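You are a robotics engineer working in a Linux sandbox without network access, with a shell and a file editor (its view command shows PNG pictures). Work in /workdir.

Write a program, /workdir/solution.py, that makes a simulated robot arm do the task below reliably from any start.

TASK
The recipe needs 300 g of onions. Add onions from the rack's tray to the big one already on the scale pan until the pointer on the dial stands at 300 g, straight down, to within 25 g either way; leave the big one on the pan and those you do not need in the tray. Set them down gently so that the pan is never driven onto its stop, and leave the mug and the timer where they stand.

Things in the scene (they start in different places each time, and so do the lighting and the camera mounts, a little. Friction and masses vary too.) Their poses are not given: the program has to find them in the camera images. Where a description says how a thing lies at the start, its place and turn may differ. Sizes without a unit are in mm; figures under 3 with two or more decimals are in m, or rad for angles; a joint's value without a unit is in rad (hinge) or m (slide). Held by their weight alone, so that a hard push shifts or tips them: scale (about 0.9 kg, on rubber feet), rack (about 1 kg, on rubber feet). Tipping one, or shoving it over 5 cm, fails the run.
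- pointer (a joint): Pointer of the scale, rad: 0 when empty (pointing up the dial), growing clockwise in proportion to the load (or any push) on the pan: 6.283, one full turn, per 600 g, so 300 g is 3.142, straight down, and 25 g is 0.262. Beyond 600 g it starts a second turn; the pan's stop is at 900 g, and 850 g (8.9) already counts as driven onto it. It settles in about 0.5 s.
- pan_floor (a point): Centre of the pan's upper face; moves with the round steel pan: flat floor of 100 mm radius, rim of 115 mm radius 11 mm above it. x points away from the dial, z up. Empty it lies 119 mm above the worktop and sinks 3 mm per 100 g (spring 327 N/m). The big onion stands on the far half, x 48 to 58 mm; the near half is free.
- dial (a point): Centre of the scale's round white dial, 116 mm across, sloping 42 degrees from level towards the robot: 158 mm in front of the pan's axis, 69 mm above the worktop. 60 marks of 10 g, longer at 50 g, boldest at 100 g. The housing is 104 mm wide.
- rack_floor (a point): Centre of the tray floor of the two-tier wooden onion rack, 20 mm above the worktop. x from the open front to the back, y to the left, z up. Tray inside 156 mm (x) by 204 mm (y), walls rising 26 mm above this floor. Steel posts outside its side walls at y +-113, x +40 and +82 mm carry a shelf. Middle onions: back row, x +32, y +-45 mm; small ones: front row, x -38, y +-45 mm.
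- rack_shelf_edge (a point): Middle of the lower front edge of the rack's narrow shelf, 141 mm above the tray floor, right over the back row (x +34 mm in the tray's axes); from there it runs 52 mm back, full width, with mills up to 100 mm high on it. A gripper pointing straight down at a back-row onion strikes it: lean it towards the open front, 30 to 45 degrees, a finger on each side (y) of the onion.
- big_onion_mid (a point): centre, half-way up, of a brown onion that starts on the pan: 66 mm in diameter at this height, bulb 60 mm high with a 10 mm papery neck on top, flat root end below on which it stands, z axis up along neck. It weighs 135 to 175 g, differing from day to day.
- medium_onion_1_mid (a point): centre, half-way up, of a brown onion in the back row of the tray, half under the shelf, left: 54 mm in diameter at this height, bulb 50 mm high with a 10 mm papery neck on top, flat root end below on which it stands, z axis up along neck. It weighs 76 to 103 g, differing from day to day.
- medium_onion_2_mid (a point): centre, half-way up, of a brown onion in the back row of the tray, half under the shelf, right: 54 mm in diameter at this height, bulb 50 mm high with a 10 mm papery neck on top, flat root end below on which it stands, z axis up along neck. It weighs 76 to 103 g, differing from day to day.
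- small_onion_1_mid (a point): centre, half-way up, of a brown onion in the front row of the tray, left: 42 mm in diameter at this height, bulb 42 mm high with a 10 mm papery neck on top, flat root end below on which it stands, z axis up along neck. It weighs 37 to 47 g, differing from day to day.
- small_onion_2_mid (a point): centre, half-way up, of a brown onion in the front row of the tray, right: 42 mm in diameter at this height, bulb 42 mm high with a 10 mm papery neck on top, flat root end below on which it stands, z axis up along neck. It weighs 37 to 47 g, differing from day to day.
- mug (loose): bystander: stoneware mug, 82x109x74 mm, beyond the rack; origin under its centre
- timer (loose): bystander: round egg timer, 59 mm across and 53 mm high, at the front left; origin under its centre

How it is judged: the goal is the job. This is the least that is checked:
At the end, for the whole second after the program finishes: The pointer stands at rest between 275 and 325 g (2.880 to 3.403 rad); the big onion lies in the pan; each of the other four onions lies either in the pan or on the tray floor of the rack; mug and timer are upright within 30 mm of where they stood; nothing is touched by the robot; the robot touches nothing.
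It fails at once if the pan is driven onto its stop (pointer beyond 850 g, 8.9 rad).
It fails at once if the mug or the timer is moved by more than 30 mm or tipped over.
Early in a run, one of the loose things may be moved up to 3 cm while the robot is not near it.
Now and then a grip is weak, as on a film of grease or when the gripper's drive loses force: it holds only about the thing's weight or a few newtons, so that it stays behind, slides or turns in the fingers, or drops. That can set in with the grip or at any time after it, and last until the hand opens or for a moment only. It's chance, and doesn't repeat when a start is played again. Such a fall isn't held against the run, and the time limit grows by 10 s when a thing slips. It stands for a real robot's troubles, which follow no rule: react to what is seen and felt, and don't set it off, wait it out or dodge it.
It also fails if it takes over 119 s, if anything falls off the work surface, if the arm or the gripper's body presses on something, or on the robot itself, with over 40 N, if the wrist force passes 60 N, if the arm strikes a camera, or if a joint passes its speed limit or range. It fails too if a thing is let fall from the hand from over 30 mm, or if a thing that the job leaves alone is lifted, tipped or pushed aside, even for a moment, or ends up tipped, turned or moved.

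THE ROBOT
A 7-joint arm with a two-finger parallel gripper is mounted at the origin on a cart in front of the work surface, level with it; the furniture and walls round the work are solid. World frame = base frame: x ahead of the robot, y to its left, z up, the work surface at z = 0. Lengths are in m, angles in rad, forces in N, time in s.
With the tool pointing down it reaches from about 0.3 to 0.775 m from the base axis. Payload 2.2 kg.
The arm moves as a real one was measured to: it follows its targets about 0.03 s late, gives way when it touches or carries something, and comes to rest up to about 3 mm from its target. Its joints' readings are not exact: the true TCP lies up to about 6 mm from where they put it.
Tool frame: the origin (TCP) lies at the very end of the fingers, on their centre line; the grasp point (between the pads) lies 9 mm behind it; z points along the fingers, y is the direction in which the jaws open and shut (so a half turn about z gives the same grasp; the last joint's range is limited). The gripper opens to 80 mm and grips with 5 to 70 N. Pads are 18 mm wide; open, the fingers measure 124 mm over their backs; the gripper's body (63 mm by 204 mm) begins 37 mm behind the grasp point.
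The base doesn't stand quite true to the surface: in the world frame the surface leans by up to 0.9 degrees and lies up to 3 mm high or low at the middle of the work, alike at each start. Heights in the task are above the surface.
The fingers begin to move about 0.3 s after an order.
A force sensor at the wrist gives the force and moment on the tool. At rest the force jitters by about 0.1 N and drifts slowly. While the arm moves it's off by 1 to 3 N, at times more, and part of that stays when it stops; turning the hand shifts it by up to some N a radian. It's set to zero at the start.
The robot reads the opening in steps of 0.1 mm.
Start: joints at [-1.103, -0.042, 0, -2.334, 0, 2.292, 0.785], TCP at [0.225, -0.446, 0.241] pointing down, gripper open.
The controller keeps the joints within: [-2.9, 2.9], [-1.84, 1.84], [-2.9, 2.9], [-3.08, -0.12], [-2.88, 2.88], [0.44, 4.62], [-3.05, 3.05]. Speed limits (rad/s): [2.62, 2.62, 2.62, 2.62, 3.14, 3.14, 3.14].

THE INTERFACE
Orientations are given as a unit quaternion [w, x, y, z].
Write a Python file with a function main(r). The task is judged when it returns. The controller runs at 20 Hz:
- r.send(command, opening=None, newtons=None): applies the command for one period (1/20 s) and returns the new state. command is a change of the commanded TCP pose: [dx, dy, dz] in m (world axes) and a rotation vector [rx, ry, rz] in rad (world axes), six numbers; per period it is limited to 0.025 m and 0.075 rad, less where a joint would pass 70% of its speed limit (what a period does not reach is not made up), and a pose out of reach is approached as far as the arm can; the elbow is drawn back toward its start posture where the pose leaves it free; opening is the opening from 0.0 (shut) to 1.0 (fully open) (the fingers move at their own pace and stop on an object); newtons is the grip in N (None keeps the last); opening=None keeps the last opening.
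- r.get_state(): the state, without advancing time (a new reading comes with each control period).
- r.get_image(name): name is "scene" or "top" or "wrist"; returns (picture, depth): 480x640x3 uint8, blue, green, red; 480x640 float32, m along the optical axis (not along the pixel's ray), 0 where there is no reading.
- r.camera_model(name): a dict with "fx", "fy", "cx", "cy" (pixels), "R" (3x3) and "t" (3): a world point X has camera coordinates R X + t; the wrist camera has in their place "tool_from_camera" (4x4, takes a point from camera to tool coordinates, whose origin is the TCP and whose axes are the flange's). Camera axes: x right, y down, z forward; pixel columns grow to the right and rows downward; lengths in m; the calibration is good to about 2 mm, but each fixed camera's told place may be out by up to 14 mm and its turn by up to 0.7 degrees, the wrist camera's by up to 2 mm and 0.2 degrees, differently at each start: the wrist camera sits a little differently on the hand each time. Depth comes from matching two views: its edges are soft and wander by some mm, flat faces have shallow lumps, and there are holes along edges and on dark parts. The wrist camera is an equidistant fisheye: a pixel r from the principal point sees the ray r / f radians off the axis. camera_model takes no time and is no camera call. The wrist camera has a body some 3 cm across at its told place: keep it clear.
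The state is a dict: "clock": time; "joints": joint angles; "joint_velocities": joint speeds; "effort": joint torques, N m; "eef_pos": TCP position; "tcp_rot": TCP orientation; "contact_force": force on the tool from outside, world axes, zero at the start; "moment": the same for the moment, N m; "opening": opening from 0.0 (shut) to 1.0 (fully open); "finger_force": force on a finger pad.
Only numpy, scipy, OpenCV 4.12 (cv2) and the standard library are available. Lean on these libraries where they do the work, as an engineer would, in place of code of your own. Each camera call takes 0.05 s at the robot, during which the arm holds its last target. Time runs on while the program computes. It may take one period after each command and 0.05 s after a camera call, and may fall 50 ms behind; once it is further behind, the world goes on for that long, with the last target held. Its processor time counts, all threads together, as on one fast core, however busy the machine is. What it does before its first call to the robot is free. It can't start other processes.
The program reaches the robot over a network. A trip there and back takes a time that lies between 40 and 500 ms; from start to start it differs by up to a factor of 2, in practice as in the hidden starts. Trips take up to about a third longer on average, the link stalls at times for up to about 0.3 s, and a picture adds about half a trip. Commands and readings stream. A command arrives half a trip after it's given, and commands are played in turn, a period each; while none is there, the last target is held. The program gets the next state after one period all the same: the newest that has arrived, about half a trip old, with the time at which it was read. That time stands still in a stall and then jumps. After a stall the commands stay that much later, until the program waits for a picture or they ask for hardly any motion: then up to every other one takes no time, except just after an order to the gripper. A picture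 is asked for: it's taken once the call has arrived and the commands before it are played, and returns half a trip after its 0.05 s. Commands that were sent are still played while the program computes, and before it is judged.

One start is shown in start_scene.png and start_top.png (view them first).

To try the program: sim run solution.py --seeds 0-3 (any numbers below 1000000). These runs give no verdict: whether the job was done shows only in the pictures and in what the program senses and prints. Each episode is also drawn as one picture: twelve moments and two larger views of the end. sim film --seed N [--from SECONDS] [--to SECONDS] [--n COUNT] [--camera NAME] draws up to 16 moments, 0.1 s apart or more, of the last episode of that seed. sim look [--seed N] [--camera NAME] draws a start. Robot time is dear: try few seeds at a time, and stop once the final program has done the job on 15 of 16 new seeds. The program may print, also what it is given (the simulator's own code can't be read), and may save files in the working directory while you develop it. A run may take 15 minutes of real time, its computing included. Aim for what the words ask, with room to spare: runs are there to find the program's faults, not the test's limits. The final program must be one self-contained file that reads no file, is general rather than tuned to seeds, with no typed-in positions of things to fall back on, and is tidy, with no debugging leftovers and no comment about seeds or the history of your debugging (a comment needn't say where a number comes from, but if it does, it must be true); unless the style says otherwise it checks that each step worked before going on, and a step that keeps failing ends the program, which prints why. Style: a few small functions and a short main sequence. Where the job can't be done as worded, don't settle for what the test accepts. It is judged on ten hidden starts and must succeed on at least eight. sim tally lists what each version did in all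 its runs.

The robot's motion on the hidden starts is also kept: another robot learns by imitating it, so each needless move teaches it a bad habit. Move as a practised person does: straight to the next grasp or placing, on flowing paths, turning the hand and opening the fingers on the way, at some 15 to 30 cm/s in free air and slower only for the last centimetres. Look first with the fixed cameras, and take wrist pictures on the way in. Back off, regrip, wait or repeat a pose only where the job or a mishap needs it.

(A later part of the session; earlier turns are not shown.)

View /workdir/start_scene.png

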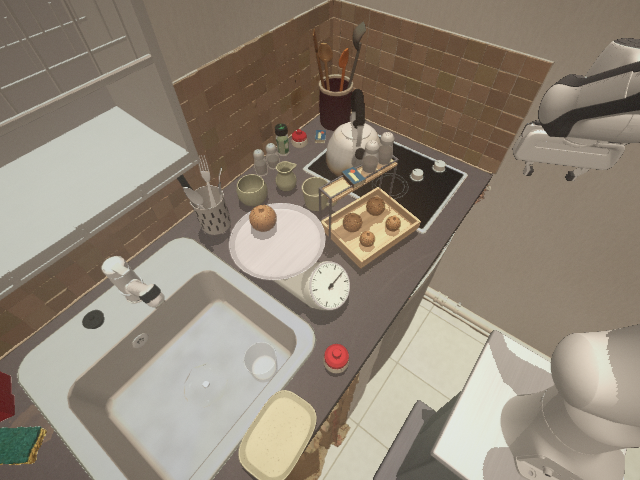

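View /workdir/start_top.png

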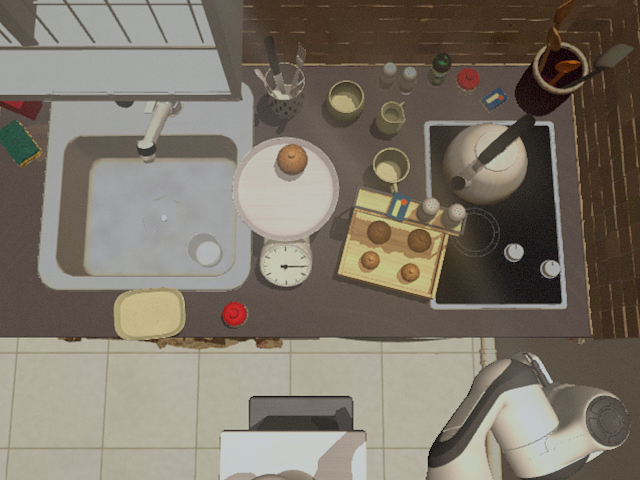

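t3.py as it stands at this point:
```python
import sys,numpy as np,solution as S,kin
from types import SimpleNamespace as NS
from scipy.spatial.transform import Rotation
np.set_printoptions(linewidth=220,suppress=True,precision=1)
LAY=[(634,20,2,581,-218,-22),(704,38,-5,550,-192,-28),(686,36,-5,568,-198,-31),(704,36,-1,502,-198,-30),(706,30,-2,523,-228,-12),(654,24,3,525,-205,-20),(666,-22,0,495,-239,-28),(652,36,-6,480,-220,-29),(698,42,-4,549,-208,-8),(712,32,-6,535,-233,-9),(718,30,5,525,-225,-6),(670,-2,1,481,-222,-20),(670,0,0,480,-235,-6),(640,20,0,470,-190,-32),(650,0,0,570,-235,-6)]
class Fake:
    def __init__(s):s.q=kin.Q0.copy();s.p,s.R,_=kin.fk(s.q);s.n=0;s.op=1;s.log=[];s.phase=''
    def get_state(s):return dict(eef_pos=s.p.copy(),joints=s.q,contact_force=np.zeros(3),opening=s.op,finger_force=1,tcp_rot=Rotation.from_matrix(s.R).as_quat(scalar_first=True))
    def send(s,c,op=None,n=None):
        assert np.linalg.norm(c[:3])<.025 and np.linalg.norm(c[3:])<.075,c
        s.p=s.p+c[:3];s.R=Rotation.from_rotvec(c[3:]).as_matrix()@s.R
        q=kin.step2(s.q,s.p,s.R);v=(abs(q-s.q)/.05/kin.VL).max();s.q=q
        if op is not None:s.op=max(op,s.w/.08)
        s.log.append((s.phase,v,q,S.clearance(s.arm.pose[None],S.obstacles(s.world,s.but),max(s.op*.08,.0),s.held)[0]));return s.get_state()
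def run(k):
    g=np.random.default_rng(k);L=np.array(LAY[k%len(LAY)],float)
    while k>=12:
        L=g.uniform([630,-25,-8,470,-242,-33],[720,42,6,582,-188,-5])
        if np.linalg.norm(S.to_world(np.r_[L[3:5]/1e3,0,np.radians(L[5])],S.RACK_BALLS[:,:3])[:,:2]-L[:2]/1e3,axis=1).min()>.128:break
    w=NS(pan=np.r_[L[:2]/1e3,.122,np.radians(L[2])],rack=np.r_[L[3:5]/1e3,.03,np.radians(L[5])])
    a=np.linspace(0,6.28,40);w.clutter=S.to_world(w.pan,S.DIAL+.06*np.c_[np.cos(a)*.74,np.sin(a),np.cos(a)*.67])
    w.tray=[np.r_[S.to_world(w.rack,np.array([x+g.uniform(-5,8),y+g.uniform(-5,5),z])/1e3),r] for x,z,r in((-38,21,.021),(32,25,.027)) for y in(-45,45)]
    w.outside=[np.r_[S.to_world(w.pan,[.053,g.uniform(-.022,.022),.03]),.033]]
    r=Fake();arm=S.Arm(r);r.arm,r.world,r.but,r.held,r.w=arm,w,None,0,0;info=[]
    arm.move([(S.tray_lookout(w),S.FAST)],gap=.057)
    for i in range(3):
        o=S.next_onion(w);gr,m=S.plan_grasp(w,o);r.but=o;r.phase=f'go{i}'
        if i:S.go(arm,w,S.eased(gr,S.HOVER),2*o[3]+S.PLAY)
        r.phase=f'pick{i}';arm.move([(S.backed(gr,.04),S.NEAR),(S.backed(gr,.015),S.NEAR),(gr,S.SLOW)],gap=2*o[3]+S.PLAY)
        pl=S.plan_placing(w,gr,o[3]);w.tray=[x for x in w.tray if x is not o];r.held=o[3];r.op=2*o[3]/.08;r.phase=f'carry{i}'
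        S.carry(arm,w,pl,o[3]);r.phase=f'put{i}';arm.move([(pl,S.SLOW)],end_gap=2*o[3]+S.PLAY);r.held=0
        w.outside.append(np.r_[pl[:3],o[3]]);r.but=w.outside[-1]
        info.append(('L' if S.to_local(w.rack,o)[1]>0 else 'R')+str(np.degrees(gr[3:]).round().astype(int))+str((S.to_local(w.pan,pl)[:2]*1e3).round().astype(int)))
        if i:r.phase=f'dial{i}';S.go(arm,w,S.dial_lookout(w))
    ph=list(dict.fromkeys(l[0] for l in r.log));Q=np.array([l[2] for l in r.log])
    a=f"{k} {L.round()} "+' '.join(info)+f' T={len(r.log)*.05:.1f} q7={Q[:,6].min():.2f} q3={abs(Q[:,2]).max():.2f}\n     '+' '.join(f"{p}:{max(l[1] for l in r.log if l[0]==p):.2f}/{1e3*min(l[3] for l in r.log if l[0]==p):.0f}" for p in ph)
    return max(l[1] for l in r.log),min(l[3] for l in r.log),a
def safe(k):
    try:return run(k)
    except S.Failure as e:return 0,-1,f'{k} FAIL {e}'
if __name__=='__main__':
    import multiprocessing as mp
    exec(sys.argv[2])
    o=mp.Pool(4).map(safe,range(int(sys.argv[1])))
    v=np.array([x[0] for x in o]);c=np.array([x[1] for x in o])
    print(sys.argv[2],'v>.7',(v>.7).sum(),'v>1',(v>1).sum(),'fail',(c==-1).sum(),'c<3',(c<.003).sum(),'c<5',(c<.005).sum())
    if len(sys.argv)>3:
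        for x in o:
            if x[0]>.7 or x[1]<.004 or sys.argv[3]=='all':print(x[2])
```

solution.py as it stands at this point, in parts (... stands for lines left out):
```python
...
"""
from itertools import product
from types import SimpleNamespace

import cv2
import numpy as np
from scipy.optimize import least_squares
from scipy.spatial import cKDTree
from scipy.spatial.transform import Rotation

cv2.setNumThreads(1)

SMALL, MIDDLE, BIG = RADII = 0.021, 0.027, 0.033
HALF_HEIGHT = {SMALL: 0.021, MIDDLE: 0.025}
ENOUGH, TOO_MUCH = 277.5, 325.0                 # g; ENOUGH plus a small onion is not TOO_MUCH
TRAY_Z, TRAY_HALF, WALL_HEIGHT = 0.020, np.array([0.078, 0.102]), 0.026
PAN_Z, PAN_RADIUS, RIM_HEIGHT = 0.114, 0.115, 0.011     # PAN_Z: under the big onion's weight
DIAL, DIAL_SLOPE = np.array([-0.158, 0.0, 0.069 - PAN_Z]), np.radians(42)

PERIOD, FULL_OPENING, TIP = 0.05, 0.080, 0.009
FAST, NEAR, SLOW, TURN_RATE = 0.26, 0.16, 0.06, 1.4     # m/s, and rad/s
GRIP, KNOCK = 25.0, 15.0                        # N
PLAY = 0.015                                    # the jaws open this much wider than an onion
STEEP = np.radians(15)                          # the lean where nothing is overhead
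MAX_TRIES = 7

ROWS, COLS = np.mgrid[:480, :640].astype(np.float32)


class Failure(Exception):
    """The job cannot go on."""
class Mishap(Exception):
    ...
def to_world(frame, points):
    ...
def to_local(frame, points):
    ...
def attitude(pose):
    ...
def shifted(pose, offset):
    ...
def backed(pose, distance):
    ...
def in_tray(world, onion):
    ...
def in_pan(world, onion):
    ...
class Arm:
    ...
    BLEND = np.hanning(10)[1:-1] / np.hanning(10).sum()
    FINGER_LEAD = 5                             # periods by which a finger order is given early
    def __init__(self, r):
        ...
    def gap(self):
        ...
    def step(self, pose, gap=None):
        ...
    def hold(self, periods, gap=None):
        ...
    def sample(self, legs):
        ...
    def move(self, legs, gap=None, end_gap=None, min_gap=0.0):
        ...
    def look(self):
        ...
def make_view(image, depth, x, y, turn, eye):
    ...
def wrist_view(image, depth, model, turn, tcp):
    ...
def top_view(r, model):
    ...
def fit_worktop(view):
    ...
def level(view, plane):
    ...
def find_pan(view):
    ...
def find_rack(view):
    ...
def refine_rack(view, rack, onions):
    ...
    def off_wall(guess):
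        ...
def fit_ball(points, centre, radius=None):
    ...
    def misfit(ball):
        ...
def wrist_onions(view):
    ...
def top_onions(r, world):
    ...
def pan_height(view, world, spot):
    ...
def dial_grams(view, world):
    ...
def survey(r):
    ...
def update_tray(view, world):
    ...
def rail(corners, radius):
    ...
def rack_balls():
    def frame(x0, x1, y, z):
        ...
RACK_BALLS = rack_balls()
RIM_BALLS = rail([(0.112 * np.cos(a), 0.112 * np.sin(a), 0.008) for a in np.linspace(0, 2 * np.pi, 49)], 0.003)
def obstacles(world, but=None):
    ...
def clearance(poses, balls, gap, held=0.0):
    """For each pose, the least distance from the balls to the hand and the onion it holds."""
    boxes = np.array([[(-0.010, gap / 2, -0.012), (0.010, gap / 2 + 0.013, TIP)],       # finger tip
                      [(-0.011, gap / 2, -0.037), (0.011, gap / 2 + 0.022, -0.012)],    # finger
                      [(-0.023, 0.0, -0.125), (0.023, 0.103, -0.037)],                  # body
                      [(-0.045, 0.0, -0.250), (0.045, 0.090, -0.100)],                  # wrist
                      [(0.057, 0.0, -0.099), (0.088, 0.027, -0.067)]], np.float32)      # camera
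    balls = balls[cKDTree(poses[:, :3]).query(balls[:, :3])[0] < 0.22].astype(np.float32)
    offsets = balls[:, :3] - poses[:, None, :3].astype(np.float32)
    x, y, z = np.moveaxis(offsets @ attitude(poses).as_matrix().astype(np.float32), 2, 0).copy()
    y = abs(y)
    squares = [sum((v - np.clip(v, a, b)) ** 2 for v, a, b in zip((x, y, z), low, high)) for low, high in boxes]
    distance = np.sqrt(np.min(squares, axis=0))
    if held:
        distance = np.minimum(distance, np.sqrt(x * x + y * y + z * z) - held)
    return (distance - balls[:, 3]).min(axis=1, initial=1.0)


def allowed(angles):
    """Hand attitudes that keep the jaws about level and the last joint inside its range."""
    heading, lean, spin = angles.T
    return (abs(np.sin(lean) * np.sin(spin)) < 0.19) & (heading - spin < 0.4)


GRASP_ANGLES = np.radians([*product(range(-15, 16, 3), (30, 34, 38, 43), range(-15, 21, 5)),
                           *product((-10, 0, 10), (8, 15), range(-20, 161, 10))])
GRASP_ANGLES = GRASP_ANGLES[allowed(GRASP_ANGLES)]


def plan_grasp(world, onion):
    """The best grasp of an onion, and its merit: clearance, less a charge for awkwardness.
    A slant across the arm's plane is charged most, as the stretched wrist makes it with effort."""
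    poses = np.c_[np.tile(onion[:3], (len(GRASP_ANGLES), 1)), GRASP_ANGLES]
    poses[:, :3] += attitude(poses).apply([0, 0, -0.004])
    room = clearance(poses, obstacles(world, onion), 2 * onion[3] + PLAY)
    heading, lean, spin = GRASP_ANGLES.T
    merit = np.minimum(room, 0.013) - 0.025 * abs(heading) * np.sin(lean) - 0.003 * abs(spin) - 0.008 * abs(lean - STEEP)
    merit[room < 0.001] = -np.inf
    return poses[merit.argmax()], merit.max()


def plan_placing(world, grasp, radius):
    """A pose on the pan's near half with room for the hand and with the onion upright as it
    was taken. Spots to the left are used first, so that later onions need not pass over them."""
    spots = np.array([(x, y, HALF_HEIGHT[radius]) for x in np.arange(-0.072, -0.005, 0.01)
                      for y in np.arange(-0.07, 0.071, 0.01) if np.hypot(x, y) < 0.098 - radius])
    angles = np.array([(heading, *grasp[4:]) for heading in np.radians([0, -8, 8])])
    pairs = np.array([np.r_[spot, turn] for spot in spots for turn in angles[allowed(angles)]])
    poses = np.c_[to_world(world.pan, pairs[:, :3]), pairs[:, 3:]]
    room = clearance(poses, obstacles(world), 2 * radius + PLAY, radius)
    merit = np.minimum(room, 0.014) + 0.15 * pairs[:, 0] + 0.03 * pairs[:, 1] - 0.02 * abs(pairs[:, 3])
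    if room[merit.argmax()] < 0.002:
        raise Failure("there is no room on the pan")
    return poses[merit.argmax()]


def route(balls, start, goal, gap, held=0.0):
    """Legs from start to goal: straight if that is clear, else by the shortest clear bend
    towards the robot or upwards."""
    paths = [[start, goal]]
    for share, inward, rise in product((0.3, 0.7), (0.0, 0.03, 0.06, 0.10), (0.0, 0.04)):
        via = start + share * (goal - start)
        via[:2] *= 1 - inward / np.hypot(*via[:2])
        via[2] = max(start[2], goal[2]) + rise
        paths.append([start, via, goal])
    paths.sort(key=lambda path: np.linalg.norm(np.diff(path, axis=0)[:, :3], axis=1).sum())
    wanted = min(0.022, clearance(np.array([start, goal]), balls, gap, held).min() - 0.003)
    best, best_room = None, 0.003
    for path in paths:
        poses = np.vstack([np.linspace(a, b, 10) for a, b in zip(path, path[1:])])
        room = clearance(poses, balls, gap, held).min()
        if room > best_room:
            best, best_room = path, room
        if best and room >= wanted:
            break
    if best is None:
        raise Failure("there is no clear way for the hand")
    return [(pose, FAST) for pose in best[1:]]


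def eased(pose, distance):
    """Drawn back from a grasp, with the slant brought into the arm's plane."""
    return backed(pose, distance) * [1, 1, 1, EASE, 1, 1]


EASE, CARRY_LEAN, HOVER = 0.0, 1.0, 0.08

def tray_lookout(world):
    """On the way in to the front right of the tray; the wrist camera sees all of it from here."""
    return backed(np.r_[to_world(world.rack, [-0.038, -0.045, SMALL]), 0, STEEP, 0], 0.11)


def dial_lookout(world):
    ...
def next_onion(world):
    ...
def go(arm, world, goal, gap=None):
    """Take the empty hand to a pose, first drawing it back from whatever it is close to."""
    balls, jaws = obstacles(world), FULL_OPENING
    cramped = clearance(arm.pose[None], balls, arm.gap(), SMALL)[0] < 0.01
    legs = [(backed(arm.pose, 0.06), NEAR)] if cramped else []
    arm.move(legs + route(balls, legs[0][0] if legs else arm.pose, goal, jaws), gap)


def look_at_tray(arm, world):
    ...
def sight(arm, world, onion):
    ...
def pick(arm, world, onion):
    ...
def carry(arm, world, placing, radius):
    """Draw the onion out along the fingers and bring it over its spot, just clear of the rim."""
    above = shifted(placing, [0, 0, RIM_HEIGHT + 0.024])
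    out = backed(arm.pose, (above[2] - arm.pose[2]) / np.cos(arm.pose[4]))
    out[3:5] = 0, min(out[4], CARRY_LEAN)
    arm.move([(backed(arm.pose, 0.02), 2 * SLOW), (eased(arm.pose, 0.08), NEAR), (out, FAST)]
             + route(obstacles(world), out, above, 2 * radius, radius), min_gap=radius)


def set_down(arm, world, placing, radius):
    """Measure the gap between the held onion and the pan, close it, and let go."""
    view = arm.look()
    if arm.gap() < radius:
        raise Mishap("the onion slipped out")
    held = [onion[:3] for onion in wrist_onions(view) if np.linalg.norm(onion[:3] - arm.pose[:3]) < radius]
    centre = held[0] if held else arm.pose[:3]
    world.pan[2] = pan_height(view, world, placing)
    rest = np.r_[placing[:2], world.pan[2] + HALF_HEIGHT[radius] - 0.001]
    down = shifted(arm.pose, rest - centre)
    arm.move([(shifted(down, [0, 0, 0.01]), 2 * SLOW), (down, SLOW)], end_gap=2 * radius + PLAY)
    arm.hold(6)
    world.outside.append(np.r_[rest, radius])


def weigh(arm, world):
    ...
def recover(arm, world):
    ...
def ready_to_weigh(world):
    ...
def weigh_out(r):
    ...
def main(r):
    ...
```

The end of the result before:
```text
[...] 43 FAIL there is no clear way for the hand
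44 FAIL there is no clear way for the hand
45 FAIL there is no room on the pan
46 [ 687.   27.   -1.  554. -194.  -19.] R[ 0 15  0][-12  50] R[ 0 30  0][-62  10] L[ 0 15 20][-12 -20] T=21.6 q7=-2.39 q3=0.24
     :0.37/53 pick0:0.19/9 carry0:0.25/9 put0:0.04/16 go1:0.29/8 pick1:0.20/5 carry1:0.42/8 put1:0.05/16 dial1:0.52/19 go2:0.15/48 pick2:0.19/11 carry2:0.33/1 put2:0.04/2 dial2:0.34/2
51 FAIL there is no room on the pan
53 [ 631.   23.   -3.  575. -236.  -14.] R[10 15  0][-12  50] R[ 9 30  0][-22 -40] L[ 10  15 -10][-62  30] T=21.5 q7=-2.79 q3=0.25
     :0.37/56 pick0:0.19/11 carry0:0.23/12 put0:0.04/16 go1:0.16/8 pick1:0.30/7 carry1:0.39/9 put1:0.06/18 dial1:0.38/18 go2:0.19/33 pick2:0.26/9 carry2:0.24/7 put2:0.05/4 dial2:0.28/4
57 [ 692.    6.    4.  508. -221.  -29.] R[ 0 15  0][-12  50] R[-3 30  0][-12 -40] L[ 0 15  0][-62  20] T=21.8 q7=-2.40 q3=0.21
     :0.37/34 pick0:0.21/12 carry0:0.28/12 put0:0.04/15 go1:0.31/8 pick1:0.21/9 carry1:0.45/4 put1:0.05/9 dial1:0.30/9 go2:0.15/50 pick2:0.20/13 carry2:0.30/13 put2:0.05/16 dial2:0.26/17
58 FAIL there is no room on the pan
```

```bash
cd /workdir; python3 - <<'E'
s=open('solution.py').read()
a=s.index("def plan_placing");b=s.index("def route")
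s=s[:a]+'''def plan_placing(world, grasp, radius):
    """A pose on the pan with room for the hand, the onion standing as it was taken. Far spots
    are filled first, since the hand's body overhangs whatever lies on the near side."""
    filled = sum(in_pan(world, onion) for onion in world.outside)
    wish = PAN_SPOTS[np.clip(filled - 1, 0, 2)]
    spots = [(x, y) for x in np.arange(-0.07, 0, 0.01) for y in np.arange(-0.07, 0.071, 0.01)
             if np.hypot(x, y) < 0.098 - radius]
    local = np.array([(*spot, HALF_HEIGHT[radius] + 0.003, heading, *grasp[4:])
                      for spot in spots for heading in np.radians([0, -10, 10])])
    local = local[allowed(local[:, 3:] - [0, 0, 0])]
    poses = np.c_[to_world(world.pan, local[:, :3]), local[:, 3:]]
    room = clearance(poses, obstacles(world), 2 * radius + PLAY, radius)
    merit = np.minimum(room, 0.012) - 0.12 * np.linalg.norm(local[:, :2] - wish, axis=1) - 0.015 * abs(local[:, 3])
    merit[room < 0.003] = -np.inf
    if merit.max() == -np.inf:
        raise Failure("there is no room on the pan")
    return poses[merit.argmax()]


'''.replace(" - [0, 0, 0]","")+s[b:]
s=s.replace("MAX_TRIES = 7","PAN_SPOTS = np.array([(-0.01, 0.06), (-0.02, -0.03), (-0.07, 0.02)])    # in the pan's frame\nMAX_TRIES = 7")
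s=s.replace("EASE, CARRY_LEAN, HOVER = 0.0, 1.0, 0.08","EASE, CARRY_LEAN, HOVER = 0.0, 0.35, 0.09")
s=s.replace("[(backed(arm.pose, 0.02), 2 * SLOW), (eased(arm.pose, 0.08), NEAR), (out, FAST)]","[(backed(arm.pose, 0.035), NEAR), (eased(arm.pose, HOVER), FAST), (out, FAST)]")
open('solution.py','w').write(s)
s=open('t3.py').read()
s=s.replace("    except S.Failure as e:return 0,-1,f'{k} FAIL {e}'","    except S.Failure as e:return 0,-1,f'{k} FAIL {e} {INFO}'").replace("info=[]","info=INFO;INFO.clear();INFO.append(str(L.round()))").replace("class Fake","INFO=[]\nclass Fake").replace("{k} {L.round()} ","{k} ")
s=s.replace("        pl=S.plan_placing(w,gr,o[3]);","        INFO.append(str(np.degrees(gr[3:]).round()));pl=S.plan_placing(w,gr,o[3]);INFO.pop();")
s=s.replace("    ph=list(","""    j=int(np.argmin([l[3] for l in r.log]));pose,B,gap,held=r.extra[j];e=[S.clearance(pose[None],b[None],gap,held)[0] for b in B];b=B[np.argmin(e)]
    INFO.append(f'worst: rack{S.to_local(w.rack,b)*1e3} r={b[3]} hand{S.attitude(pose).inv().apply(b[:3]-pose[:3])*1e3}')
    ph=list(""").replace("s.log=[];","s.log=[];s.extra=[];").replace("        s.log.append(","        s.extra.append((s.arm.pose,S.obstacles(s.world,s.but),s.op*.08,s.held))\n        s.log.append(")
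open('t3.py','w').write(s)
E
export OPENBLAS_NUM_THREADS=1;  python3 t3.py 80 "" v
```

```text
 v>.7 8 v>1 4 fail 9 c<3 15 c<5 36
0 [ 634.   20.    2.  581. -218.  -22.] R[ 0 15 20][-10  50] R[ 0 34  5][-30 -30] L[ 6 43  0][-70  30] worst: rack[-82.   35.3  22. ] r=0.004 hand[28.4  3.  -3.1] T=20.8 q7=-2.38 q3=0.29
     :0.37/59 pick0:0.26/11 carry0:0.29/13 put0:0.04/18 go1:0.19/8 pick1:0.19/6 carry1:0.51/7 put1:0.06/13 dial1:0.54/13 go2:0.73/34 pick2:0.19/7 carry2:2.09/4 put2:0.08/9 dial2:4.71/9
5 [ 654.   24.    3.  525. -205.  -20.] R[10 15  0][-10  50] R[ 3 30  0][-60 -10] L[ 0 15 20][-10 -20] worst: rack[ -8.4 226.7 120. ] r=0.027 hand[ 48.4  -9.5 -12.8] T=21.0 q7=-2.54 q3=0.21
     :0.37/45 pick0:0.21/12 carry0:0.32/13 put0:0.04/16 go1:0.28/8 pick1:0.21/7 carry1:0.44/10 put1:0.06/16 dial1:0.54/17 go2:0.17/55 pick2:0.20/15 carry2:0.32/10 put2:0.04/3 dial2:0.33/3
10 [ 718.   30.    5.  525. -225.   -6.] L[ 0 15  0][-10  50] R[15 30  0][-30 -30] R[ 0 15  0][-70  20] worst: rack[ 40.  113.  159.1] r=0.004 hand[-16.6 -51.6  10.6] T=22.8 q7=-2.58 q3=0.31
     :0.38/41 pick0:0.16/13 carry0:0.32/19 put0:0.04/16 go1:0.35/4 pick1:0.46/6 carry1:0.51/6 put1:0.05/12 dial1:0.37/12 go2:0.21/36 pick2:0.19/12 carry2:0.30/15 put2:0.04/11 dial2:0.29/11
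18 [ 666.   23.   -4.  479. -190.  -17.] L[ 0 15  0][-10  50] R[ 3 30  0][-50   0] R[ 0 15  0][  0 -30] worst: rack[ 66.7 247.  120. ] r=0.027 hand[28.5 41.  31.3] T=22.3 q7=-2.46 q3=0.19
     :0.37/35 pick0:0.19/12 carry0:0.37/13 put0:0.04/12 go1:0.49/8 pick1:0.22/9 carry1:0.49/7 put1:0.06/11 dial1:0.49/11 go2:0.15/38 pick2:0.22/15 carry2:0.36/3 put2:0.04/4 dial2:0.33/4
21 FAIL there is no clear way for the hand ['[ 700.   16.    2.  480. -208.   -6.]', 'L[ 0 15 10][-10  50]']
23 [ 692.   18.   -6.  483. -207.   -9.] L[ 0 15 10][-10  50] L[ 9 30  0][-20 -30] R[  0  15 -20][-70 -10] worst: rack[153.1 224.1 120. ] r=0.027 hand[-39.3 -33.4  15.7] T=22.2 q7=-2.81 q3=0.21
     :0.38/38 pick0:0.18/13 carry0:0.36/15 put0:0.04/16 go1:0.39/8 pick1:0.25/9 carry1:0.49/9 put1:0.05/9 dial1:0.34/9 go2:0.22/37 pick2:0.21/12 carry2:0.35/14 put2:0.05/3 dial2:0.27/4
24 [ 660.    2.    0.  527. -212.  -17.] R[ 0 15 20][-10  50] R[ 6 34  0][-60  10] L[ 0 15 30][-30 -40] worst: rack[39.3 40.3 25. ] r=0.027 hand[ 1.1 86.3  3.3] T=20.9 q7=-2.37 q3=0.22
     :0.37/48 pick0:0.28/11 carry0:0.31/11 put0:0.04/18 go1:0.29/8 pick1:0.21/6 carry1:0.55/7 put1:0.06/16 dial1:0.74/17 go2:0.27/36 pick2:0.20/8 carry2:0.32/9 put2:0.05/9 dial2:0.50/9
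26 [ 687.  -14.   -0.  490. -215.  -23.] R[ 0 15 20][-10  50] R[ 3 34  0][-60  10] L[ 0 15  0][-10 -30] worst: rack[ 42.1 248.5 120. ] r=0.027 hand[ 49.5  36.9 -17.4] T=21.7 q7=-2.48 q3=0.23
     :0.38/33 pick0:0.28/13 carry0:0.34/15 put0:0.04/18 go1:0.36/8 pick1:0.21/7 carry1:0.94/8 put1:0.06/16 dial1:0.63/16 go2:0.18/42 pick2:0.22/14 carry2:0.35/7 put2:0.04/6 dial2:0.35/6
31 [ 711.  -20.    1.  523. -205.  -32.] L[  0  15 -10][-10  50] R[ 0 34 10][-60  20] R[  0  15 -10][  0 -30] worst: rack[ 26.4 292.8 141. ] r=0.005 hand[ -3.3  79.3 -28.7] T=22.1 q7=-2.59 q3=0.22
     :0.37/33 pick0:0.17/14 carry0:0.37/14 put0:0.04/14 go1:0.38/8 pick1:0.21/6 carry1:0.57/7 put1:0.05/10 dial1:0.61/10 go2:0.18/43 pick2:0.21/11 carry2:0.36/12 put2:0.04/3 dial2:0.37/4
33 [ 670.   13.    5.  498. -210.  -23.] R[ 0 15 20][-10  50] L[-3 30  0][-60 -10] L[  0  15 -10][-10 -30] worst: rack[ 22.3 235.8 120. ] r=0.027 hand[ 45.8  22.8 -17.3] T=20.7 q7=-2.56 q3=0.18
     :0.37/36 pick0:0.29/12 carry0:0.34/15 put0:0.04/18 go1:0.33/8 pick1:0.21/9 carry1:0.46/9 put1:0.06/12 dial1:0.53/12 go2:0.15/49 pick2:0.21/13 carry2:0.34/6 put2:0.04/3 dial2:0.34/3
36 [ 678.   34.   -5.  486. -224.  -22.] L[ 0 15  0][-10  50] R[ 6 30  0][-30 -30] R[ 0 15  0][-70  20] worst: rack[ 64.1 273.1 120. ] r=0.027 hand[-39.  -50.1   8.7] T=22.7 q7=-2.46 q3=0.22
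     :0.38/35 pick0:0.18/13 carry0:0.35/13 put0:0.04/11 go1:0.34/8 pick1:0.22/8 carry1:0.47/9 put1:0.05/12 dial1:0.39/12 go2:0.14/56 pick2:0.21/17 carry2:0.34/14 put2:0.05/3 dial2:0.32/4
37 FAIL there is no room on the pan ['[ 693.   19.   -7.  549. -225.  -20.]', 'L[ 0 15  0][-20  50]', 'L[-3 30 -5][-40 -30]', '[  0.  15. -10.]']
39 [ 675.   11.   -6.  504. -211.  -11.] L[ 0 15 20][-10  50] L[ 6 30 -5][-50   0] R[ 0 15  0][  0 -40] worst: rack[ 76.2 245.9 120. ] r=0.027 hand[ 44.7  43.1 -16.1] T=21.8 q7=-2.44 q3=0.19
     :0.38/43 pick0:0.21/13 carry0:0.34/14 put0:0.04/17 go1:0.36/8 pick1:0.22/8 carry1:0.47/11 put1:0.05/15 dial1:0.48/15 go2:0.12/41 pick2:0.20/12 carry2:0.34/7 put2:0.04/3 dial2:0.33/3
40 [ 696.   21.    5.  477. -205.   -7.] L[ 0 15 10][-10  50] L[ 9 34 -5][-20 -40] R[ 0 15  0][-70  20] worst: rack[ 38. 113. 175.] r=0.004 hand[  6.4 -48.8  15.3] T=22.3 q7=-2.53 q3=0.23
     :0.38/36 pick0:0.18/12 carry0:0.37/16 put0:0.04/17 go1:0.39/8 pick1:0.25/8 carry1:1.21/7 put1:0.05/14 dial1:0.44/14 go2:0.27/29 pick2:0.21/13 carry2:0.35/15 put2:0.05/12 dial2:0.24/12
42 [ 700.    4.    4.  548. -237.   -6.] L[0 8 0][-10  50] R[15 30  0][-60 -10] R[ 0 15  0][-10 -30] worst: rack[ 69.5 235.2 120. ] r=0.027 hand[24.3 36.3 32.2] T=22.4 q7=-2.63 q3=0.32
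     :0.38/43 pick0:0.14/12 carry0:0.30/15 put0:0.04/16 go1:0.37/7 pick1:0.45/7 carry1:0.52/7 put1:0.05/12 dial1:0.51/12 go2:0.12/37 pick2:0.18/16 carry2:0.32/0 put2:0.04/5 dial2:0.35/5
43 [ 655.   -6.   -2.  470. -225.   -6.] R[10 15 10][-10  50] L[  3  38 -15][-20 -30] L[ 0 15 10][-70  20] worst: rack[-82.   66.7  22. ] r=0.004 hand[ 96.   28.7 -70.4] T=21.4 q7=-2.65 q3=0.19
     :0.38/33 pick0:0.22/12 carry0:0.35/12 put0:0.04/17 go1:0.38/8 pick1:0.22/4 carry1:0.72/4 put1:0.06/6 dial1:0.60/6 go2:0.16/31 pick2:0.23/10 carry2:0.38/13 put2:0.05/14 dial2:0.26/14
44 [ 715.   37.    2.  472. -199.   -8.] R[10  8 10][-10  50] R[15 30  0][-30 -30] L[ 0  8 10][-70  20] worst: rack[ 38. 113. 175.] r=0.004 hand[  9.5 -46.1  10.8] T=22.9 q7=-2.58 q3=0.33
     :0.38/36 pick0:0.22/12 carry0:0.38/12 put0:0.04/15 go1:1.54/7 pick1:0.39/7 carry1:0.80/2 put1:0.05/12 dial1:0.37/12 go2:0.25/24 pick2:0.21/11 carry2:0.32/15 put2:0.04/15 dial2:0.40/16
45 FAIL there is no room on the pan ['[ 682.   10.    3.  561. -214.  -11.]', 'R[10 15 20][-10  50]', 'R[ 9 30  0][-60   0]', '[-10.  15.  10.]']
47 FAIL there is no clear way for the hand ['[ 697.   25.   -1.  482. -190.  -24.]', 'R[ 0 15  0][-10  50]']
54 [ 650.   10.   -7.  535. -237.  -20.] R[10  8  0][-10  50] L[-3 30 -5][-30 -30] L[0 8 0][-70  20] worst: rack[  0.4 235.6 120. ] r=0.027 hand[-39.3 -50.4   3.8] T=20.5 q7=-2.48 q3=0.24
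     :0.38/49 pick0:0.20/11 carry0:0.26/12 put0:0.04/11 go1:0.31/7 pick1:0.20/8 carry1:0.43/6 put1:0.06/14 dial1:0.41/14 go2:0.15/46 pick2:0.17/11 carry2:0.26/11 put2:0.05/4 dial2:0.36/4
58 FAIL there is no room on the pan ['[ 658.   34.   -5.  493. -196.  -29.]', 'R[  0  15 -10][-20  50]', 'R[-6 30  0][-40 -30]', '[  0.  15. -10.]']
61 [ 664.   27.    1.  549. -219.   -5.] L[10  8 10][-10  50] R[15 30  0][-60 -10] R[ 0 15  0][-10 -30] worst: rack[ 82. 113. 175.] r=0.004 hand[ -16.8 -110.4  -37.4] T=21.8 q7=-2.60 q3=0.31
     :0.37/45 pick0:0.14/12 carry0:0.27/16 put0:0.04/17 go1:0.30/7 pick1:0.45/5 carry1:0.51/5 put1:0.06/17 dial1:0.53/17 go2:0.13/38 pick2:0.18/15 carry2:0.29/6 put2:0.04/3 dial2:0.33/3
62 FAIL there is no clear way for the hand ['[ 685.   25.    3.  502. -205.   -7.]', 'L[ 0 15 10][-10  50]', 'L[12 30  0][-60   0]']
64 FAIL there is no clear way for the hand ['[ 715.   10.   -7.  506. -196.  -31.]', 'R[  0  15 -20][-30  40]']
65 [ 655.  -22.   -6.  471. -225.  -32.] R[  0  15 -20][-20  50] R[-6 34  0][-60 -10] L[ 0 15 30][-10 -30] worst: rack[ 38. 113. 175.] r=0.004 hand[   2.6 -105.7  -31.5] T=21.2 q7=-2.73 q3=0.24
     :0.38/20 pick0:0.23/14 carry0:0.36/15 put0:0.04/13 go1:0.37/8 pick1:0.22/8 carry1:0.72/9 put1:0.06/11 dial1:0.66/11 go2:0.24/59 pick2:0.22/11 carry2:0.35/2 put2:0.04/6 dial2:0.32/6
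66 [ 713.   21.   -7.  540. -216.   -9.] R[10  8  0][-10  50] L[ 9 30  0][-50 -20] L[ 0 15 10][  0 -40] worst: rack[ 38. 113. 175.] r=0.004 hand[-16.2 -36.1  11.8] T=21.7 q7=-2.47 q3=0.25
     :0.37/47 pick0:0.20/10 carry0:0.35/10 put0:0.04/12 go1:0.45/7 pick1:0.28/7 carry1:0.44/7 put1:0.05/12 dial1:0.47/12 go2:0.15/50 pick2:0.20/10 carry2:0.34/3 put2:0.04/6 dial2:0.34/5
67 [ 658.   -1.   -7.  572. -230.  -33.] R[ 0 15  0][-10  50] R[-6 34  0][-30 -30] L[ 6 38 -5][-70  30] worst: rack[-65.3 198.7 120. ] r=0.027 hand[-26.9 -62.8  23.1] T=20.8 q7=-2.42 q3=0.83
     :0.37/48 pick0:0.19/13 carry0:0.29/15 put0:0.04/11 go1:0.20/8 pick1:0.20/7 carry1:0.52/8 put1:0.06/12 dial1:0.52/12 go2:0.39/34 pick2:0.20/7 carry2:0.83/7 put2:0.07/4 dial2:1.68/4
68 FAIL there is no room on the pan ['[ 674.   32.    1.  540. -189.  -14.]', 'R[ 10  15 -10][-10  50]', 'R[ 6 30  0][-60  10]', '[ 0. 15. 20.]']
69 FAIL there is no room on the pan ['[ 682.   10.    4.  552. -216.  -10.]', 'R[-10  15   0][-10  50]', 'R[ 9 34  0][-60  10]', '[ 10.  15. -10.]']
70 [ 664.   23.   -3.  578. -202.  -20.] R[  0  15 -10][-20  50] R[ 3 30  0][-30 -40] L[ 10  15 -10][-70  20] worst: rack[-14.1 194.5 120. ] r=0.027 hand[-30.2 -64.8   9.2] T=20.6 q7=-2.79 q3=0.27
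     :0.37/59 pick0:0.18/10 carry0:0.29/12 put0:0.04/14 go1:0.17/8 pick1:0.20/8 carry1:0.41/10 put1:0.05/14 dial1:0.39/17 go2:0.16/39 pick2:0.24/12 carry2:0.29/11 put2:0.05/4 dial2:0.26/4
72 [ 705.  -25.   -5.  483. -203.  -24.] R[ 0 15 20][-10  50] R[ 0 34  5][-60  20] L[ 0 15 10][-10 -30] worst: rack[ 45.3 113.  175. ] r=0.004 hand[  26.7 -107.4  -35. ] T=21.9 q7=-2.36 q3=0.17
     :0.37/30 pick0:0.28/10 carry0:0.36/14 put0:0.04/17 go1:0.39/8 pick1:0.22/5 carry1:0.60/2 put1:0.05/10 dial1:0.62/12 go2:0.22/30 pick2:0.22/11 carry2:0.36/7 put2:0.04/8 dial2:0.35/8
74 [ 710.   10.    1.  545. -211.  -18.] R[ 0 15  0][-10  50] R[ 3 34  0][-60   0] L[ 0 15 30][-10 -20] worst: rack[ 38. 113. 175.] r=0.004 hand[  12.5 -107.2  -30.3] T=21.5 q7=-2.37 q3=0.25
     :0.37/52 pick0:0.19/12 carry0:0.31/12 put0:0.04/16 go1:0.37/8 pick1:0.20/8 carry1:0.54/8 put1:0.05/15 dial1:0.62/15 go2:0.22/35 pick2:0.19/12 carry2:0.32/4 put2:0.04/4 dial2:0.36/4
```

```bash
cd /workdir; python3 - <<'E'
s=open('solution.py').read()
s=s.replace("PLAY = 0.015                                    # the jaws open this much wider than an onion","PLAY, RELEASE = 0.015, 0.009                    # jaws wider than an onion, to take and to leave it")
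s=s.replace("room = clearance(poses, obstacles(world), 2 * radius + PLAY, radius)","room = clearance(poses, obstacles(world), 2 * radius + RELEASE, radius)")
s=s.replace("end_gap=2 * radius + PLAY)","end_gap=2 * radius + RELEASE)")
s=s.replace("0.12 * np.linalg.norm(local[:, :2] - wish, axis=1)","abs(local[:, :2] - wish) @ [0.2, 0.1]")
s=s.replace("""                      [(-0.011, gap / 2, -0.037), (0.011, gap / 2 + 0.022, -0.012)],    # finger""","""                      [(-0.010, gap / 2, -0.020), (0.010, gap / 2 + 0.018, -0.010)],    # finger
                      [(-0.011, gap / 2, -0.037), (0.011, gap / 2 + 0.022, -0.020)],    # its root""")
s=s.replace("range(-20, 161, 10)","range(-30, 151, 10)").replace("(heading - spin < 0.4)","(heading - spin < 0.53)")
s=s.replace("(8, 15), range","(8, 15, 21), range")
s=s.replace("- 0.008 * abs(lean - STEEP)","- 0.025 * (lean - STEEP) ** 2")
a=s.index("def route");b=s.index("def eased")
s=s[:a]+'''def route(balls, start, goal, gap, held=0.0):
    """Legs from start to goal: straight if that is clear, else by the shortest clear bend
    towards the robot or upwards. Less room is asked for close to the two ends."""
    paths = [[start, goal]]
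    for share, inward, rise in product((0.25, 0.5, 0.75), (0.0, 0.03, 0.06, 0.10), (0.0, 0.04)):
        via = start + share * (goal - start)
        via[:2] *= 1 - inward / np.hypot(*via[:2])
        via[2] = max(start[2], goal[2]) + rise
        paths.append([start, via, goal])
    paths.sort(key=lambda path: np.linalg.norm(np.diff(path, axis=0)[:, :3], axis=1).sum())
    ends = np.array([start, goal])
    end_room, best, least_lack = clearance(ends, balls, gap, held), None, 0.02
    for path in paths:
        poses = np.vstack([np.linspace(a, b, 12) for a, b in zip(path, path[1:])])
        wanted = (end_room + 0.1 * cdist(poses[:, :3], ends[:, :3])).min(axis=1).clip(max=0.025)
        lack = (wanted - clearance(poses, balls, gap, held)).max()
        if lack < least_lack:
            best, least_lack = path, lack
        if lack < 0.003:
            break
    if best is None:
        raise Failure("there is no clear way for the hand")
    return [(pose, FAST) for pose in best[1:]]


'''+s[b:]
s=s.replace("from scipy.spatial import cKDTree\n","from scipy.spatial import cKDTree\nfrom scipy.spatial.distance import cdist\n")
s=s.replace("""    balls, jaws = obstacles(world), FULL_OPENING
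""","""    balls, jaws = obstacles(world), max(arm.gap(), gap or 0)
""")
open('solution.py','w').write(s)
s=open('t3.py').read()
s=s.replace("end_gap=2*o[3]+S.PLAY","end_gap=2*o[3]+S.RELEASE")
open('t3.py','w').write(s)
E
export OPENBLAS_NUM_THREADS=1;  python3 t3.py 80 "" v
```

```text
 v>.7 8 v>1 1 fail 7 c<3 16 c<5 29
6 [ 666.  -22.    0.  495. -239.  -28.] R[  0  21 -20][-10  60] R[ 0 34  5][-20 -20] L[-10   8  20][-70  20] worst: rack[-21.6 358.4 100. ] r=0.003 hand[-4. 52. 12.] T=21.2 q7=-2.75 q3=0.30
     :0.38/32 pick0:0.25/13 carry0:0.55/14 put0:0.04/10 go1:0.28/2 pick1:0.21/6 carry1:0.57/6 put1:0.05/13 dial1:0.48/13 go2:0.17/52 pick2:0.20/13 carry2:0.28/13 put2:0.04/16 dial2:0.39/16
7 [ 652.   36.   -6.  480. -220.  -29.] R[ 0 21  0][-10  60] R[ 6 30 10][-20 -30] L[ 0 15  0][-70  20] worst: rack[-42.6 395.5 100. ] r=0.003 hand[11.6 51.4 12.9] T=21.8 q7=-2.39 q3=0.21
     :0.38/25 pick0:0.27/13 carry0:0.40/14 put0:0.05/11 go1:0.25/3 pick1:0.22/9 carry1:0.48/9 put1:0.05/24 dial1:0.36/24 go2:0.12/60 pick2:0.21/17 carry2:0.34/13 put2:0.05/12 dial2:0.33/12
15 [ 692.   30.   -3.  475. -211.  -29.] R[  0  15 -20][-20  50] R[ 0 34  5][-20 -30] L[ 0 15 10][-70  20] worst: rack[  40.  -113.    71.6] r=0.004 hand[-34.2 -68.7 -33.3] T=22.1 q7=-2.73 q3=0.24
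     :0.38/23 pick0:0.23/13 carry0:0.36/15 put0:0.04/12 go1:0.52/8 pick1:0.22/8 carry1:0.76/8 put1:0.05/13 dial1:0.46/13 go2:0.19/47 pick2:0.22/10 carry2:0.35/18 put2:0.05/14 dial2:0.26/14
17 [ 706.  -14.   -0.  511. -230.  -22.] R[10 15  0][-10  50] R[ 6 30  5][-20 -30] L[ 0 15  0][-70  20] worst: rack[ 38. 113. 175.] r=0.004 hand[  25.8 -102.3  -31.3] T=21.6 q7=-2.55 q3=0.20
     :0.38/41 pick0:0.21/14 carry0:0.32/14 put0:0.04/16 go1:0.36/8 pick1:0.21/8 carry1:0.45/2 put1:0.05/9 dial1:0.53/10 go2:0.16/46 pick2:0.20/18 carry2:0.32/15 put2:0.04/12 dial2:0.24/13
18 [ 666.   23.   -4.  479. -190.  -17.] L[ 0 21  0][-10  50] R[ 9 30  5][-20 -20] R[ 0 15  0][-70  20] worst: rack[ 52.7 113.  175. ] r=0.004 hand[  24.7 -106.3  -35.3] T=22.1 q7=-2.42 q3=0.34
     :0.37/35 pick0:0.25/13 carry0:0.65/14 put0:0.05/12 go1:0.32/9 pick1:0.24/10 carry1:0.49/0 put1:0.08/5 dial1:0.78/5 go2:0.15/38 pick2:0.22/15 carry2:0.36/19 put2:0.05/12 dial2:0.34/13
21 FAIL there is no clear way for the hand ['[ 700.   16.    2.  480. -208.   -6.]', 'L[ 0 15 10][-10  50]']
22 [ 707.   31.   -7.  532. -209.  -32.] R[  0  15 -10][-10  60] R[-3 30  5][-20 -30] L[ 0 15  0][-70  20] worst: rack[-53.6 377.7 100. ] r=0.003 hand[ 8.  53.1 12.2] T=21.7 q7=-2.52 q3=0.24
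     :0.37/36 pick0:0.20/13 carry0:0.34/15 put0:0.04/10 go1:0.34/3 pick1:0.21/5 carry1:0.45/7 put1:0.05/17 dial1:0.33/24 go2:0.14/57 pick2:0.19/11 carry2:0.31/15 put2:0.04/12 dial2:0.29/12
24 [ 660.    2.    0.  527. -212.  -17.] R[ 0 15 20][-10  60] R[ 3 34  0][-50   0] L[ 0 15 30][-40 -50] worst: rack[ 16.7 228.6 120. ] r=0.027 hand[41.6 29.  -5.5] T=21.0 q7=-2.36 q3=0.21
     :0.37/48 pick0:0.28/11 carry0:0.31/11 put0:0.04/11 go1:0.30/7 pick1:0.20/7 carry1:0.55/7 put1:0.06/10 dial1:0.64/10 go2:0.27/36 pick2:0.20/9 carry2:0.32/9 put2:0.05/3 dial2:0.47/4
26 [ 687.  -14.   -0.  490. -215.  -23.] R[ 0 15 20][-10  60] R[ 3 34  0][-20 -20] L[ 0 15  0][-70  20] worst: rack[ 52.7 113.  175. ] r=0.004 hand[  26.9 -103.2  -33.4] T=21.5 q7=-2.37 q3=0.39
     :0.38/33 pick0:0.28/15 carry0:0.34/15 put0:0.04/11 go1:0.36/7 pick1:0.21/7 carry1:0.59/1 put1:0.09/6 dial1:0.86/6 go2:0.18/42 pick2:0.22/17 carry2:0.35/15 put2:0.05/11 dial2:0.25/12
31 [ 711.  -20.    1.  523. -205.  -32.] R[0 8 0][-10  50] R[ 0 34 10][-60  20] L[ 0 21  0][  0 -30] worst: rack[  1.1 240.3 120. ] r=0.027 hand[ 50.7  54.6 -23.8] T=21.6 q7=-2.61 q3=0.20
     :0.37/33 pick0:0.20/11 carry0:0.33/14 put0:0.04/19 go1:0.43/7 pick1:0.21/7 carry1:0.57/8 put1:0.05/10 dial1:0.61/10 go2:0.24/45 pick2:0.21/16 carry2:0.36/9 put2:0.04/4 dial2:0.30/4
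39 [ 675.   11.   -6.  504. -211.  -11.] L[ 0 15 20][-10  50] L[ 6 30 -5][-50   0] R[ 0 15  0][  0 -40] worst: rack[ 76.2 245.9 120. ] r=0.027 hand[ 44.7  43.1 -16.1] T=22.0 q7=-2.44 q3=0.20
     :0.38/43 pick0:0.21/14 carry0:0.34/14 put0:0.04/20 go1:0.37/8 pick1:0.22/10 carry1:0.47/11 put1:0.05/15 dial1:0.48/15 go2:0.12/41 pick2:0.20/12 carry2:0.34/7 put2:0.04/3 dial2:0.30/3
40 [ 696.   21.    5.  477. -205.   -7.] L[ 0 15 10][-10  50] L[  6  34 -10][-20 -30] R[ 0 15  0][-70  20] worst: rack[-82.   58.9  22. ] r=0.004 hand[ 96.9  25.5 -59.7] T=22.4 q7=-2.59 q3=0.21
     :0.38/36 pick0:0.18/13 carry0:0.37/18 put0:0.04/20 go1:0.39/8 pick1:0.23/7 carry1:0.94/8 put1:0.05/12 dial1:0.45/12 go2:0.28/31 pick2:0.21/13 carry2:0.35/17 put2:0.05/14 dial2:0.24/14
41 [ 716.   26.   -6.  563. -196.  -23.] R[10  8  0][-10  60] R[ 0 34  5][-20 -20] L[ 0 15  0][-70  20] worst: rack[ -6.2 360.  100. ] r=0.003 hand[ 9.6 51.2 15. ] T=21.5 q7=-2.47 q3=0.30
     :0.37/52 pick0:0.20/13 carry0:0.28/13 put0:0.03/11 go1:0.41/4 pick1:0.20/7 carry1:0.53/8 put1:0.05/14 dial1:0.71/14 go2:0.12/62 pick2:0.19/13 carry2:0.30/16 put2:0.04/11 dial2:0.29/12
43 [ 655.   -6.   -2.  470. -225.   -6.] R[10 15 10][-10  50] R[15 30  0][-20 -30] L[ 0 15 10][-70  20] worst: rack[40.  40.3 25. ] r=0.027 hand[ 4.  80.9  1.7] T=21.8 q7=-2.96 q3=0.27
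     :0.38/33 pick0:0.22/12 carry0:0.35/12 put0:0.04/19 go1:0.38/5 pick1:0.43/4 carry1:0.47/4 put1:0.06/5 dial1:0.50/6 go2:0.16/28 pick2:0.23/11 carry2:0.37/15 put2:0.05/16 dial2:0.26/16
45 [ 682.   10.    3.  561. -214.  -11.] R[10 15 20][-10  60] R[ 9 34  0][-20 -10] L[-10  15  10][-70  20] worst: rack[ 38. 113. 175.] r=0.004 hand[  20.7 -108.2  -35.8] T=21.0 q7=-2.37 q3=0.23
     :0.37/53 pick0:0.19/14 carry0:0.29/14 put0:0.04/11 go1:0.30/7 pick1:0.26/8 carry1:0.53/1 put1:0.05/3 dial1:0.47/3 go2:0.12/53 pick2:0.24/11 carry2:0.30/13 put2:0.05/10 dial2:0.25/17
46 FAIL there is no room on the pan ['[ 687.   27.   -1.  554. -194.  -19.]', 'R[ 0 15 20][-10  60]', 'R[ 0 30  0][-40 -10]', '[ 0. 15. 30.]']
47 FAIL there is no clear way for the hand ['[ 697.   25.   -1.  482. -190.  -24.]', 'R[ 0 21  0][-10  50]']
51 FAIL there is no clear way for the hand ['[ 715.   -4.   -4.  495. -200.  -27.]', 'R[  0  15 -20][-10  50]']
52 [ 685.   13.   -1.  471. -212.   -6.] R[ 0 15  0][-10  50] L[12 30 -5][-20 -30] L[ 0  8 10][-70  20] worst: rack[176.  295.5 141. ] r=0.005 hand[ -6.5  -0.  -23.9] T=21.9 q7=-2.52 q3=0.25
     :0.38/34 pick0:0.22/9 carry0:0.35/9 put0:0.04/15 go1:0.53/8 pick1:0.34/12 carry1:0.86/12 put1:0.05/14 dial1:0.34/14 go2:0.23/32 pick2:0.21/11 carry2:0.32/13 put2:0.04/15 dial2:0.36/15
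59 [ 683.   30.   -6.  512. -232.  -29.] R[ 0 21  0][-10  60] R[ 0 30  5][-20 -30] L[ 0 15 10][-70  20] worst: rack[-42.9 401.2 100. ] r=0.003 hand[12.1 51.3 12.7] T=21.8 q7=-2.38 q3=0.23
     :0.38/36 pick0:0.26/13 carry0:0.37/11 put0:0.04/10 go1:0.22/3 pick1:0.21/7 carry1:0.45/7 put1:0.05/24 dial1:0.34/24 go2:0.12/68 pick2:0.20/11 carry2:0.32/14 put2:0.05/12 dial2:0.26/12
61 [ 664.   27.    1.  549. -219.   -5.] R[ 0 21 10][-10  50] L[  6  30 -10][-50 -10] L[0 8 0][  0 -40] worst: rack[ 82. 113. 175.] r=0.004 hand[ 30.  -95.2 -43.6] T=20.8 q7=-2.54 q3=0.25
     :0.37/45 pick0:0.22/13 carry0:0.32/15 put0:0.04/20 go1:0.24/9 pick1:0.21/6 carry1:0.43/6 put1:0.06/15 dial1:0.49/16 go2:0.13/54 pick2:0.17/12 carry2:0.33/5 put2:0.04/3 dial2:0.42/3
64 FAIL there is no clear way for the hand ['[ 715.   10.   -7.  506. -196.  -31.]', 'R[  0  15 -20][-20  50]']
65 [ 655.  -22.   -6.  471. -225.  -32.] R[  0  15 -20][-10  60] R[-6 34  0][-20 -20] L[10 21  0][-70  20] worst: rack[-26.8 353.9 100. ] r=0.003 hand[-3.5 52.6 12.8] T=21.4 q7=-2.73 q3=0.61
     :0.38/20 pick0:0.23/14 carry0:0.36/15 put0:0.04/10 go1:0.52/3 pick1:0.22/9 carry1:1.10/9 put1:0.12/13 dial1:1.30/13 go2:0.32/60 pick2:0.25/11 carry2:0.94/14 put2:0.09/13 dial2:0.56/14
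67 [ 658.   -1.   -7.  572. -230.  -33.] R[ 0 15  0][-10  50] R[-6 30  5][-20 -30] L[12 30 -5][-70  20] worst: rack[-94.8 135.8 100. ] r=0.003 hand[-31.1 106.2 -35. ] T=20.7 q7=-2.55 q3=0.37
     :0.37/48 pick0:0.19/15 carry0:0.29/15 put0:0.04/12 go1:0.18/8 pick1:0.20/7 carry1:0.41/9 put1:0.05/14 dial1:0.36/14 go2:0.28/35 pick2:0.36/7 carry2:0.44/6 put2:0.07/10 dial2:0.84/10
68 FAIL there is no room on the pan ['[ 674.   32.    1.  540. -189.  -14.]', 'R[10 15  0][-10  50]', 'R[ 6 30  0][-60   0]', '[ 0. 15. 20.]']
69 FAIL there is no room on the pan ['[ 682.   10.    4.  552. -216.  -10.]', 'R[ 0 15 10][-10  50]', 'R[12 34  5][-60 -20]', '[ 10.  21. -10.]']
70 [ 664.   23.   -3.  578. -202.  -20.] R[ 0 15  0][-10  50] R[ 0 30  0][-30 -30] L[ 10  15 -10][-70  30] worst: rack[-101.6  281.2  100. ] r=0.003 hand[16.1 41.3 10.4] T=20.7 q7=-2.79 q3=0.25
     :0.37/59 pick0:0.18/10 carry0:0.29/12 put0:0.04/19 go1:0.19/8 pick1:0.19/8 carry1:0.41/8 put1:0.05/15 dial1:0.40/15 go2:0.16/39 pick2:0.23/12 carry2:0.29/11 put2:0.05/4 dial2:0.26/4
72 [ 705.  -25.   -5.  483. -203.  -24.] R[ 0 15 20][-10  60] R[ 3 34  5][-10 -10] L[ 0 15 10][-70  20] worst: rack[ 82.  105.2 175. ] r=0.004 hand[  23.3 -104.3  -32.9] T=21.8 q7=-2.36 q3=0.17
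     :0.37/30 pick0:0.28/11 carry0:0.35/15 put0:0.04/11 go1:0.39/7 pick1:0.22/6 carry1:0.60/0 put1:0.05/4 dial1:0.41/4 go2:0.22/25 pick2:0.22/11 carry2:0.35/15 put2:0.04/15 dial2:0.25/15
74 [ 710.   10.    1.  545. -211.  -18.] R[ 0 21  0][-10  50] R[ 3 30  0][-20 -20] L[  0  15 -20][-70  20] worst: rack[ 52.7 113.  175. ] r=0.004 hand[  28.6 -103.6  -32.1] T=21.2 q7=-2.71 q3=0.25
     :0.37/52 pick0:0.25/13 carry0:0.35/11 put0:0.04/16 go1:0.33/9 pick1:0.20/7 carry1:0.43/3 put1:0.05/4 dial1:0.34/4 go2:0.17/38 pick2:0.19/12 carry2:0.30/15 put2:0.04/5 dial2:0.24/5
78 [ 668.   36.   -1.  564. -222.  -17.] R[ 10  15 -10][-10  60] R[ 6 34  5][-20 -30] L[0 8 0][-70  20] worst: rack[-40.5 368.8 100. ] r=0.003 hand[13.  52.4 10.9] T=21.4 q7=-2.61 q3=0.26
     :0.37/56 pick0:0.26/13 carry0:0.30/13 put0:0.04/9 go1:0.20/3 pick1:0.20/6 carry1:0.52/7 put1:0.05/21 dial1:0.47/22 go2:0.15/51 pick2:0.16/13 carry2:0.25/19 put2:0.04/10 dial2:0.36/10
```

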